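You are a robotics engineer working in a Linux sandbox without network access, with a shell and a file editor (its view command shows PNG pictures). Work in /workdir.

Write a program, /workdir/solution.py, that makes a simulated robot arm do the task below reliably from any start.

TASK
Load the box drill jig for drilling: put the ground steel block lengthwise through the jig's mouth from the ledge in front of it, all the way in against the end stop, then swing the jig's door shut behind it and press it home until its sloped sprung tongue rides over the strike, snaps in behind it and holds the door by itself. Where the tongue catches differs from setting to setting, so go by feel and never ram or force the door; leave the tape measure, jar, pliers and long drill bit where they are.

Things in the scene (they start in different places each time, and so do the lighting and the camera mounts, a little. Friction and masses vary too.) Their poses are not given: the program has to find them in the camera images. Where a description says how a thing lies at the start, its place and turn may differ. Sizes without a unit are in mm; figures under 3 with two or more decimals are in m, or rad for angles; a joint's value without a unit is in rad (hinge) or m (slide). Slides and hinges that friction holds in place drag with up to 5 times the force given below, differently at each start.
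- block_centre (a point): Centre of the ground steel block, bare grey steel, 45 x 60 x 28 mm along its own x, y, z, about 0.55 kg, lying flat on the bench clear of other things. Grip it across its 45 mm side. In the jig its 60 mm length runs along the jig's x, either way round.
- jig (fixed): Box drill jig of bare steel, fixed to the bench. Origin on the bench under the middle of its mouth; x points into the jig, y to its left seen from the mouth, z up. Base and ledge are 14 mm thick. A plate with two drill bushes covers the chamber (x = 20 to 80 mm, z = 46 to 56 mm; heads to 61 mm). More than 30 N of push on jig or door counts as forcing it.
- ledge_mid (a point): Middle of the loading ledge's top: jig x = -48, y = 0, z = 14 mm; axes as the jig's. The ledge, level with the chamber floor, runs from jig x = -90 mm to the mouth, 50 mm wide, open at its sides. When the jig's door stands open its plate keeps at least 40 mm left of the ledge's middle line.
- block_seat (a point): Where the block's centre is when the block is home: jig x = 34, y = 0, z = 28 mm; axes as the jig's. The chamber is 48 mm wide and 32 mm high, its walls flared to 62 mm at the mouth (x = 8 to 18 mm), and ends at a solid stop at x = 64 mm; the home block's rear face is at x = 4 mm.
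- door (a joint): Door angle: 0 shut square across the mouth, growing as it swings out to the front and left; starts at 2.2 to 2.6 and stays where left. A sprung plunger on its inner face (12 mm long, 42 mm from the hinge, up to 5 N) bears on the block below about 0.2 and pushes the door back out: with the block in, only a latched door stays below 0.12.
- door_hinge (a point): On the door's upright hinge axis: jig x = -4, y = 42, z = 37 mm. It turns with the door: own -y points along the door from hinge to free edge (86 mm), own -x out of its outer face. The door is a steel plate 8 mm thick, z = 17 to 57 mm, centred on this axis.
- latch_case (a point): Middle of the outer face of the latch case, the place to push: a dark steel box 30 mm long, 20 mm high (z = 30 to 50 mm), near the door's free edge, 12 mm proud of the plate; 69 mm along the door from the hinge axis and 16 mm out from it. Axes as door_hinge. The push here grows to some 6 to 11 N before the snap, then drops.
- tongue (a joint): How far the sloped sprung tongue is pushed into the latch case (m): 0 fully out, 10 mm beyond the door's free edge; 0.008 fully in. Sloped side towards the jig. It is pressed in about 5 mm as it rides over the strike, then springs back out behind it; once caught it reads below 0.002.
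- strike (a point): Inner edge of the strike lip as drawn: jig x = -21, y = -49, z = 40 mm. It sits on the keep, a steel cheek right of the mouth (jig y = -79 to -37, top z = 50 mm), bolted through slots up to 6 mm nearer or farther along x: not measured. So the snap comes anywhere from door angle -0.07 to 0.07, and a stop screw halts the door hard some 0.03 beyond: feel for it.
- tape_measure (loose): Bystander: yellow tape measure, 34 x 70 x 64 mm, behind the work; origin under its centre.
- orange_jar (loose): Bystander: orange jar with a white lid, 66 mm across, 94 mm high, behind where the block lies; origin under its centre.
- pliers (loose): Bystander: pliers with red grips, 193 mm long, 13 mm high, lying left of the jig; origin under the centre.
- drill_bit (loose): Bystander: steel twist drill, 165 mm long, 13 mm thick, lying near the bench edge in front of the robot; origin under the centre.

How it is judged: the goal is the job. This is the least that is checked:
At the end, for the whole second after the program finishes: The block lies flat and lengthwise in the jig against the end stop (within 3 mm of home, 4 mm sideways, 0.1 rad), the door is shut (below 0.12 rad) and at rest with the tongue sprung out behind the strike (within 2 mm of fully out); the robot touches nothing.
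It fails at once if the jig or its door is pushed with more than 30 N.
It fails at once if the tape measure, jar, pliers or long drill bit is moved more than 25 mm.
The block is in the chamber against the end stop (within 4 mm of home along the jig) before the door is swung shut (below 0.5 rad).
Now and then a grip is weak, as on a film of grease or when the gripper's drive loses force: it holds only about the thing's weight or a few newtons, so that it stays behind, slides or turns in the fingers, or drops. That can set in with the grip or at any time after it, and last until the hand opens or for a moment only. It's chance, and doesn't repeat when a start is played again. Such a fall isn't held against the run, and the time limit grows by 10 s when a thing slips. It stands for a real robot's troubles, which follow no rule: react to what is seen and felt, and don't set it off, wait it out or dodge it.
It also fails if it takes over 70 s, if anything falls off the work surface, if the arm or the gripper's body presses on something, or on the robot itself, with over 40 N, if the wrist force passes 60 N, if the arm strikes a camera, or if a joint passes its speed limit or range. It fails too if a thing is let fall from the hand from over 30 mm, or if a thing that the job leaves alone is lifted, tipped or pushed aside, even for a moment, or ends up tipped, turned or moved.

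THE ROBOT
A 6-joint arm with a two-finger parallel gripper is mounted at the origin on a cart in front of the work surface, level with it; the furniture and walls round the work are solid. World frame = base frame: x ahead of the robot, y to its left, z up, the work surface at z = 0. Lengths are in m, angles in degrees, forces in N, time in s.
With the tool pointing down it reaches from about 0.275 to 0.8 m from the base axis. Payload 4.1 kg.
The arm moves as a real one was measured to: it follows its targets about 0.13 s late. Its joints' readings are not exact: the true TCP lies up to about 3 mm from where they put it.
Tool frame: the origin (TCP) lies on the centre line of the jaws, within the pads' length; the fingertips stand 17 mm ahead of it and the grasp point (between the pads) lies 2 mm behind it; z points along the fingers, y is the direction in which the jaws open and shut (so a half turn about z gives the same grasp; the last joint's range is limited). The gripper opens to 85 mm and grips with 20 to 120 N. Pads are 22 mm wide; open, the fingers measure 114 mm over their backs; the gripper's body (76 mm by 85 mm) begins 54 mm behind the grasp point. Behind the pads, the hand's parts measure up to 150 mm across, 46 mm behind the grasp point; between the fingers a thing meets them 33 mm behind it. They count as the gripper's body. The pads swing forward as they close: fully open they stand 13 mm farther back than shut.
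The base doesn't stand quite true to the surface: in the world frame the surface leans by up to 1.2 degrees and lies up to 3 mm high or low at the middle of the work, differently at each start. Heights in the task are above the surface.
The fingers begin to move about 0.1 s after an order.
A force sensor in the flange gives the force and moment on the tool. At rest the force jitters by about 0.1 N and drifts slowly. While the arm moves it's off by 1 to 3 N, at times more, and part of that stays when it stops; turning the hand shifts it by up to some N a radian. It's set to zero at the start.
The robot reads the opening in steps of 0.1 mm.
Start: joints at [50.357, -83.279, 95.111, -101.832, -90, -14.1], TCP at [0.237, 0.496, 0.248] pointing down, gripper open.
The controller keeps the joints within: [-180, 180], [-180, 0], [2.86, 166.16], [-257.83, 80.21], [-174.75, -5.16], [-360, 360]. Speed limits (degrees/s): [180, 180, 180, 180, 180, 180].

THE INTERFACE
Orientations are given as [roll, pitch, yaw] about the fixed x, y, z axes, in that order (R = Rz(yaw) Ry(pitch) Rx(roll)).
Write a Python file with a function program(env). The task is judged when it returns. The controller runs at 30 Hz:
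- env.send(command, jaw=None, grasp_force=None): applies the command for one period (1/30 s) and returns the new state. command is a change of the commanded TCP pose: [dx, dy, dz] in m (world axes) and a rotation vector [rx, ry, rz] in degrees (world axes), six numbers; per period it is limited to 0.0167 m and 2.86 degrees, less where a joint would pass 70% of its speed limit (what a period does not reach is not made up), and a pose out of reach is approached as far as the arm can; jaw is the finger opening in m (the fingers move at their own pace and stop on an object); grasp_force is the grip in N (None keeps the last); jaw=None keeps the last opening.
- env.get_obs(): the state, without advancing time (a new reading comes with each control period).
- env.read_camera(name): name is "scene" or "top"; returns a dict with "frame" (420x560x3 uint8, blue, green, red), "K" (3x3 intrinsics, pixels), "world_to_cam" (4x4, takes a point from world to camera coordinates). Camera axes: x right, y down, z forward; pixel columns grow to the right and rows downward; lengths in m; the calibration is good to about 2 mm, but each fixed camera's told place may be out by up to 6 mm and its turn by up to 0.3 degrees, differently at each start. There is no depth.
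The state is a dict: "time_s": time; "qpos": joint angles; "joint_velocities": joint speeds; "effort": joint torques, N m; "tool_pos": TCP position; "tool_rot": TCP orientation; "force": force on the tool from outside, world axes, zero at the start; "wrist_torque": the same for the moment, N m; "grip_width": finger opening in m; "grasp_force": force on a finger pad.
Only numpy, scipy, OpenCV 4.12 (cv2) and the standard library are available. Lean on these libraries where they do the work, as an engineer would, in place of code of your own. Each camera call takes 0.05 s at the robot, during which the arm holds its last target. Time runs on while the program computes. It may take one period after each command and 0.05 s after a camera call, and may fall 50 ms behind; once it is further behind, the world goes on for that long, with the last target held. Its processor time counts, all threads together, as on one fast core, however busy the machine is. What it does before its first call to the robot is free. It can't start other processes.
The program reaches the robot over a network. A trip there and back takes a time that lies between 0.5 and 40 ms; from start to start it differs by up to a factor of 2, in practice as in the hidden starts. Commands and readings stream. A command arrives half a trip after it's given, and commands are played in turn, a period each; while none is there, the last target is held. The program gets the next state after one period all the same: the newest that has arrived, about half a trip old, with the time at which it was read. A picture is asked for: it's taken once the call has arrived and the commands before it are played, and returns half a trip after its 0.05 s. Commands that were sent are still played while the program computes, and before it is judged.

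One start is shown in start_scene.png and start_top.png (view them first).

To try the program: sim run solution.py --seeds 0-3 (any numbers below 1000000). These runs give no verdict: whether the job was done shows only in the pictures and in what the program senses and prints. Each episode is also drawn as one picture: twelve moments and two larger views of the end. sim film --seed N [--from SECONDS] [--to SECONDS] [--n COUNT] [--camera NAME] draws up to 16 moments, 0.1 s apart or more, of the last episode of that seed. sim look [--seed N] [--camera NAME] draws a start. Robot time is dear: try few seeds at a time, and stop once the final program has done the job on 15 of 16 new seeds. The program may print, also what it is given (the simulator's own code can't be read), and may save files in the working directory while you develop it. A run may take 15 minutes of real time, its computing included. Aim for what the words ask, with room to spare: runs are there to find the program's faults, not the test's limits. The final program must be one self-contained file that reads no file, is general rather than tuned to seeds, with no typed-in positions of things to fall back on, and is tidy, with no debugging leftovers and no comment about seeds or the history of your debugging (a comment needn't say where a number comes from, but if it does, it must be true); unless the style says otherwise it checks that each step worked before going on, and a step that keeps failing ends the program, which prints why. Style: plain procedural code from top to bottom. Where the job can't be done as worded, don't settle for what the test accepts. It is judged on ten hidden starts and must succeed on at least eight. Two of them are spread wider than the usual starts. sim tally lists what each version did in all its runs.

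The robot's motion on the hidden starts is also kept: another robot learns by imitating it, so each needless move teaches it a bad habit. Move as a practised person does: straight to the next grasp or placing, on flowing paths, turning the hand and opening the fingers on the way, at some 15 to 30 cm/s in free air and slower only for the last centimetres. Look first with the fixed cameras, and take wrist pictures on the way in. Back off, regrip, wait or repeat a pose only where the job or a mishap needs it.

View /workdir/start_scene.png

View /workdir/start_top.png

```bash
cd /workdir; ls -la; sim --help; sim run --help; sim look --help; sim film --help; nproc; python3 -c "import matplotlib; print('mpl')"
```

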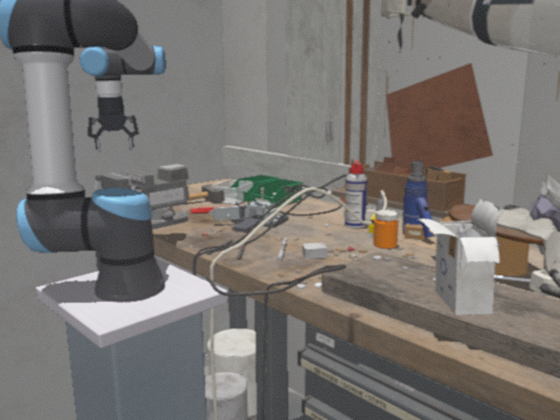

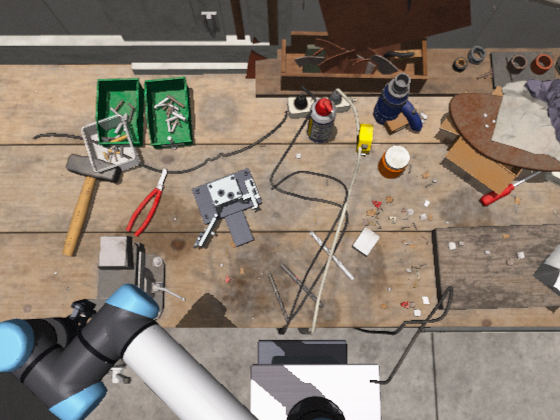

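```text
total 784
drwxr-xr-x  3 agent agent   4096 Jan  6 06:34 .
drwxr-xr-x 23 root  root    4096 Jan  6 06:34 ..
drwxr-xr-x  2 agent agent   4096 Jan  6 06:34 pics
-rw-r--r--  1 agent agent 383875 Jan  1  1970 start_scene.png
-rw-r--r--  1 agent agent 401582 Jan  1  1970 start_top.png
usage: sim [-h] {run,look,film,tally} ...

positional arguments:
  {run,look,film,tally}

options:
  -h, --help            show this help message and exit
usage: sim run [-h] [--seeds SEEDS] [--film] program

positional arguments:
  program

options:
  -h, --help     show this help message and exit
  --seeds SEEDS
  --film
usage: sim look [-h] [--seed SEED] [--camera CAMERA]

options:
  -h, --help       show this help message and exit
  --seed SEED
  --camera CAMERA
usage: sim film [-h] [--seed SEED] [--from START] [--to STOP] [--n N]
                [--camera CAMERA]

options:
  -h, --help       show this help message and exit
  --seed SEED
  --from START
  --to STOP
  --n N
  --camera CAMERA
4
Traceback (most recent call last):
  File "<string>", line 1, in <module>
    import matplotlib; print('mpl')
    ^^^^^^^^^^^^^^^^^
ModuleNotFoundError: No module named 'matplotlib'
```

```bash
cd /workdir; ls pics; time sim look --seed 1; sim look --seed 2 --camera top; ls -la pics; python3 -V; pip list 2>/dev/null
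```

```text
picture: /workdir/pics/look_1.png
picture: /workdir/pics/look_2.png
total 784
drwxr-xr-x 2 agent agent   4096 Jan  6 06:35 .
drwxr-xr-x 3 agent agent   4096 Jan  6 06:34 ..
-rw-r--r-- 1 agent agent 386013 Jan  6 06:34 look_1.png
-rw-r--r-- 1 agent agent 403274 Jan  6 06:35 look_2.png
Python 3.13.15

real	0m7.399s
user	0m0.033s
sys	0m0.008s
```

```bash
cd /workdir; mkdir -p data; cat > grab.py <<'E'
import numpy as np, pickle, glob, time
def program(env):
    o=env.get_obs()
    d={'obs':o}
    d['top']=[env.read_camera('top') for _ in range(3)]
    d['scene']=[env.read_camera('scene') for _ in range(3)]
    n=len(glob.glob('/workdir/data/g*.pkl'))
    pickle.dump(d,open('/workdir/data/g%03d.pkl'%n,'wb'))
    print(n,o,env.get_obs()['time_s'])
    for c in('top','scene'): print(d[c][0]['K'],d[c][0]['world_to_cam'])
E
time sim run grab.py --seeds 0-1; ls data pics
```

```text
seed 0: ran (1.72 s)
  peaks (forces smoothed over 0.04 s; joint_speed as a share of its limit): {'wrist_N': 0.02, 'joint_speed': 0.0}
  printed:
    1 {'time_s': 0.0, 'qpos': array([  50.35680225,  -83.27941552,   95.11145236, -101.83155975,
            -90.00021046,  -14.1009497 ]), 'joint_velocities': array([ 0.09081128, -0.0471756 , -0.15203278, -0.07116787, -0.15717423,
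           -0.01086895]), 'effort': array([-8.25049050e-02, -2.83159382e+01, -2.26358291e+01, -2.50544303e+00,
           -1.17669556e-02,  1.42945561e-03]), 'tool_pos': array([0.23713174, 0.49623173, 0.24830186]), 'tool_rot': array([1.79999912e+02, 5.13988903e-04, 6.44577520e+01]), 'force': array([0., 0., 0.]), 'wrist_torque': array([-4.54392508e-05, -6.39344776e-04,  3.86746304e-04]), 'grasp_force': 0.0, 'grip_width': 0.085396} 0.4167
    [[519.31795603   0.         280.00693586]
     [  0.         519.31795603 208.27407448]
     [  0.           0.           1.        ]] [[ 2.58092165e-03 -9.99958742e-01 -8.70940137e-03  9.27303084e-02]
     [-9.82561509e-01 -9.16564461e-04 -1.85935583e-01  5.30495324e-01]
     [ 1.85919929e-01  9.03740772e-03 -9.82523336e-01  1.27376698e+00]
     [ 0.00000000e+00  0.00000000e+00  0.00000000e+00  1.00000000e+00]]
    [[541.7254923    0.         281.92106071]
     [  0.         541.7254923  209.50691691]
     [  0.           0.           1.        ]] [[ 0.72845909 -0.68394851 -0.03951948 -0.3234558 ]
     [-0.19692082 -0.1537875  -0.96828281  0.16692397]
     [ 0.65617798  0.71313662 -0.24671161  1.21285746]
     [ 0.          0.          0.          1.        ]]
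seed 1: ran (1.72 s)
  peaks (forces smoothed over 0.04 s; joint_speed as a share of its limit): {'wrist_N': 0.02, 'joint_speed': 0.0}
  printed:
    0 {'time_s': 0.0, 'qpos': array([  50.3574898 ,  -83.27941552,   95.11076481, -101.83224729,
            -90.00021046,  -14.10026216]), 'joint_velocities': array([-0.04254259,  0.02515727, -0.14843128,  0.01063277,  0.1411564 ,
            0.15496899]), 'effort': array([-5.33720242e-01, -2.75473091e+01, -2.27476694e+01, -2.53694561e+00,
           -1.53229379e-02,  3.35827784e-03]), 'tool_pos': array([0.23713033, 0.49624006, 0.24830886]), 'tool_rot': array([ 1.79999577e+02, -8.19680374e-04,  6.44577520e+01]), 'force': array([0., 0., 0.]), 'wrist_torque': array([0.00741037, 0.00493996, 0.00279231]), 'grasp_force': 0.0, 'grip_width': 0.085396} 0.4167
    [[519.31795603   0.         280.00693586]
     [  0.         519.31795603 208.27407448]
     [  0.           0.           1.        ]] [[-0.01899502 -0.99980671  0.00507288  0.08647889]
     [-0.9891409   0.01805232 -0.14585743  0.49736643]
     [ 0.14573766 -0.00778835 -0.98929261  1.28884738]
     [ 0.          0.          0.          1.        ]]
    [[541.7254923    0.         281.92106071]
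     [  0.         541.7254923  209.50691691]
     [  0.           0.           1.        ]] [[ 0.7310696  -0.68213831 -0.01498583 -0.33174979]
     [-0.19330875 -0.18601161 -0.96334387  0.17073631]
     [ 0.65434622  0.70716831 -0.26785074  1.19065818]
     [ 0.          0.          0.          1.        ]]
2 run
data:
g000.pkl
g001.pkl

pics:
look_1.png
look_2.png

real	0m10.204s
user	0m0.038s
sys	0m0.011s
```

```bash
cd /workdir; mv data/g001.pkl data/s0.pkl; mv data/g000.pkl data/s1.pkl; cat > grab.py <<'E'
import numpy as np, pickle
def program(env):
    d={'obs':env.get_obs()}
    d['top']=[env.read_camera('top') for _ in range(3)]
    d['scene']=[env.read_camera('scene') for _ in range(3)]
    n=int(abs(d['top'][0]['world_to_cam'][0,3])*1e8)
    pickle.dump(d,open('/workdir/data/g%d.pkl'%n,'wb'))
    print('ID',n)
E
sim run grab.py --seeds 2-15 > g.log; python3 - <<'E'
import re,os
t=open('g.log').read()
for s,n in re.findall(r'seed (\d+):.*?ID (\d+)',t,re.S): os.rename(f'data/g{n}.pkl',f'data/s{s}.pkl')
E
ls data; cat > v.py <<'E'
import pickle,cv2,numpy as np
D=[pickle.load(open(f'data/s{i}.pkl','rb')) for i in range(16)]
for k in range(2):
  t=[cv2.resize(d['top'][0]['frame'][130:330,150:450],None,fx=2,fy=2,interpolation=cv2.INTER_CUBIC) for d in D[k*8:k*8+8]]
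  cv2.imwrite(f'pics/m{k}.png',np.vstack([np.hstack(t[i:i+2]) for i in range(0,8,2)]))
d=D[0]
print(np.std(d['top'][0]['frame'].astype(float)-d['top'][1]['frame']))
E
python3 v.py
```

View /workdir/pics/m0.png

View /workdir/pics/m1.png

```text
s0.pkl
s1.pkl
s10.pkl
s11.pkl
s12.pkl
s13.pkl
s14.pkl
s15.pkl
s2.pkl
s3.pkl
s4.pkl
s5.pkl
s6.pkl
s7.pkl
s8.pkl
s9.pkl
2.7139409906405456
```

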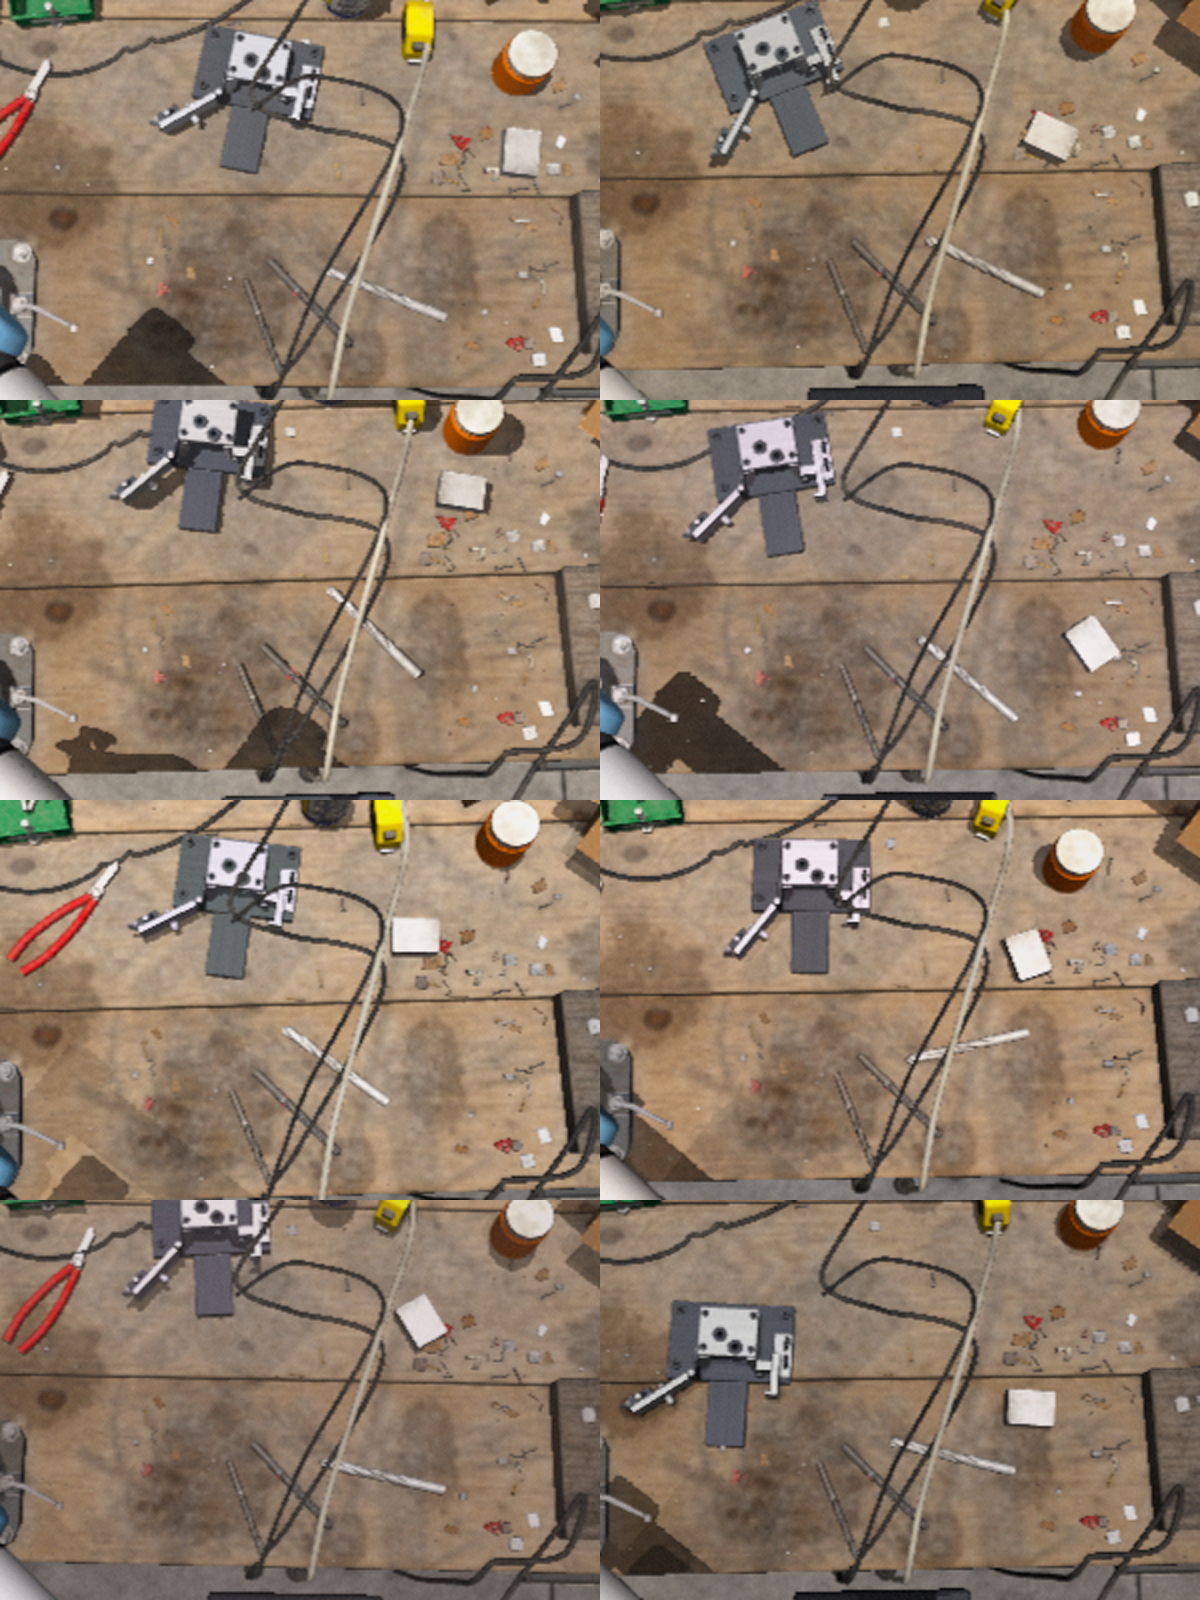

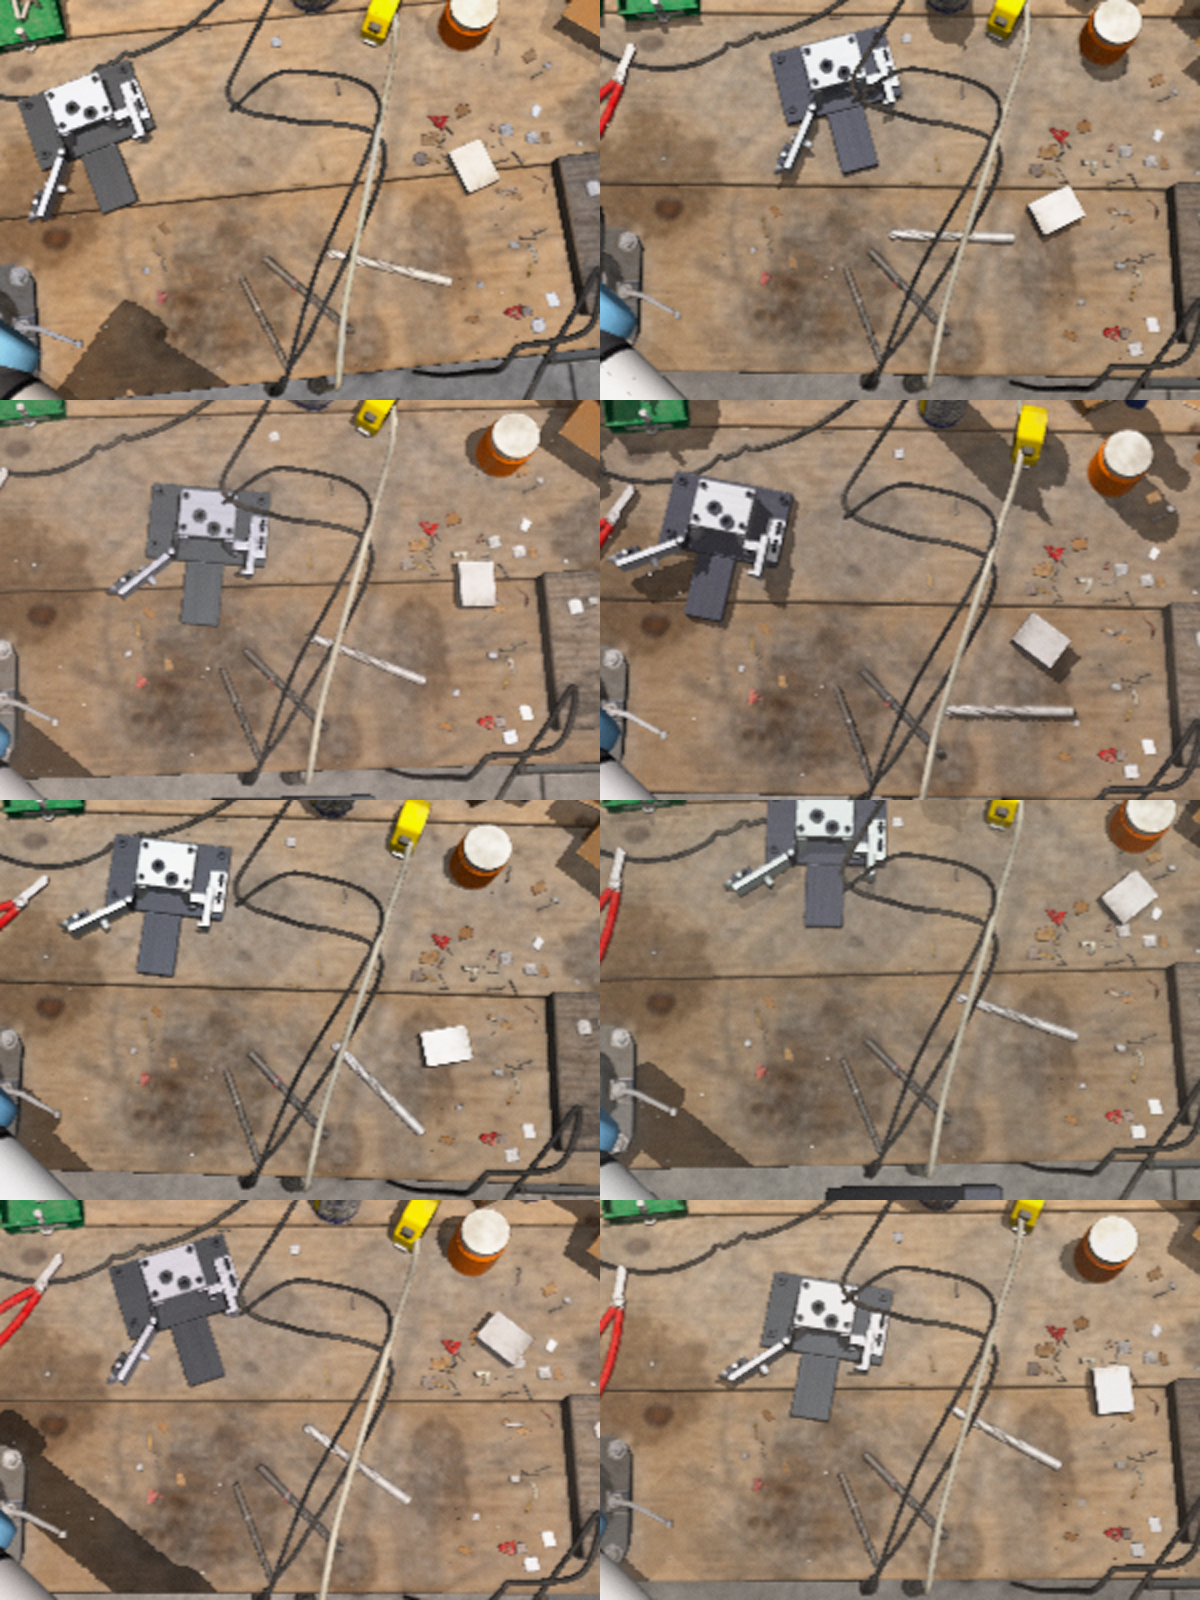

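```bash
cd /workdir; cat > v2.py <<'E'
import pickle,cv2,numpy as np
D=[pickle.load(open(f'data/s{i}.pkl','rb')) for i in range(16)]
av=lambda d,c:np.mean([f['frame'] for f in d[c]],0).astype(np.uint8)
t=[cv2.resize(av(D[i],'top')[y:y+100,x:x+100],None,fx=7,fy=7,interpolation=cv2.INTER_CUBIC) for i,x,y in((7,150,170),(12,175,135),(3,185,125),(11,150,155))]
cv2.imwrite('pics/z.png',np.vstack([np.hstack(t[:2]),np.hstack(t[2:])]))
t=[cv2.resize(av(D[i],'scene')[160:290,170:410],None,fx=3,fy=3,interpolation=cv2.INTER_CUBIC) for i in (0,1,3,7,8,11,12,13)]
cv2.imwrite('pics/z2.png',np.vstack([np.hstack(t[i:i+2]) for i in range(0,8,2)]))
for d in D:
  print([(-d[c][0]['world_to_cam'][:3,:3].T@d[c][0]['world_to_cam'][:3,3]).round(3) for c in('top','scene')],d['top'][0]['K'][0,0])
E
python3 v2.py
```

View /workdir/pics/z.png

View /workdir/pics/z2.png

```text
[array([0.284, 0.082, 1.351]), array([-0.527, -1.06 ,  0.448])] 519.3179560347768
[array([0.306, 0.088, 1.347]), array([-0.504, -1.037,  0.478])] 519.3179560347768
[array([0.265, 0.059, 1.371]), array([-0.534, -1.062,  0.446])] 519.3179560347768
[array([0.258, 0.07 , 1.36 ]), array([-0.532, -1.047,  0.441])] 519.3179560347768
[array([0.301, 0.089, 1.346]), array([-0.51 , -1.032,  0.501])] 519.3179560347768
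[array([0.261, 0.061, 1.369]), array([-0.52 , -1.035,  0.439])] 519.3179560347768
[array([0.287, 0.061, 1.377]), array([-0.503, -1.029,  0.496])] 519.3179560347768
[array([0.272, 0.073, 1.34 ]), array([-0.546, -1.056,  0.428])] 519.3179560347768
[array([0.268, 0.093, 1.364]), array([-0.539, -1.035,  0.487])] 519.3179560347768
[array([0.276, 0.089, 1.37 ]), array([-0.525, -1.02 ,  0.479])] 519.3179560347768
[array([0.291, 0.07 , 1.379]), array([-0.534, -1.038,  0.464])] 519.3179560347768
[array([0.251, 0.092, 1.337]), array([-0.544, -1.029,  0.475])] 519.3179560347768
[array([0.247, 0.09 , 1.371]), array([-0.517, -1.036,  0.472])] 519.3179560347768
[array([0.3  , 0.063, 1.353]), array([-0.518, -1.04 ,  0.466])] 519.3179560347768
[array([0.247, 0.09 , 1.339]), array([-0.526, -1.036,  0.455])] 519.3179560347768
[array([0.259, 0.048, 1.337]), array([-0.548, -1.049,  0.431])] 519.3179560347768
```

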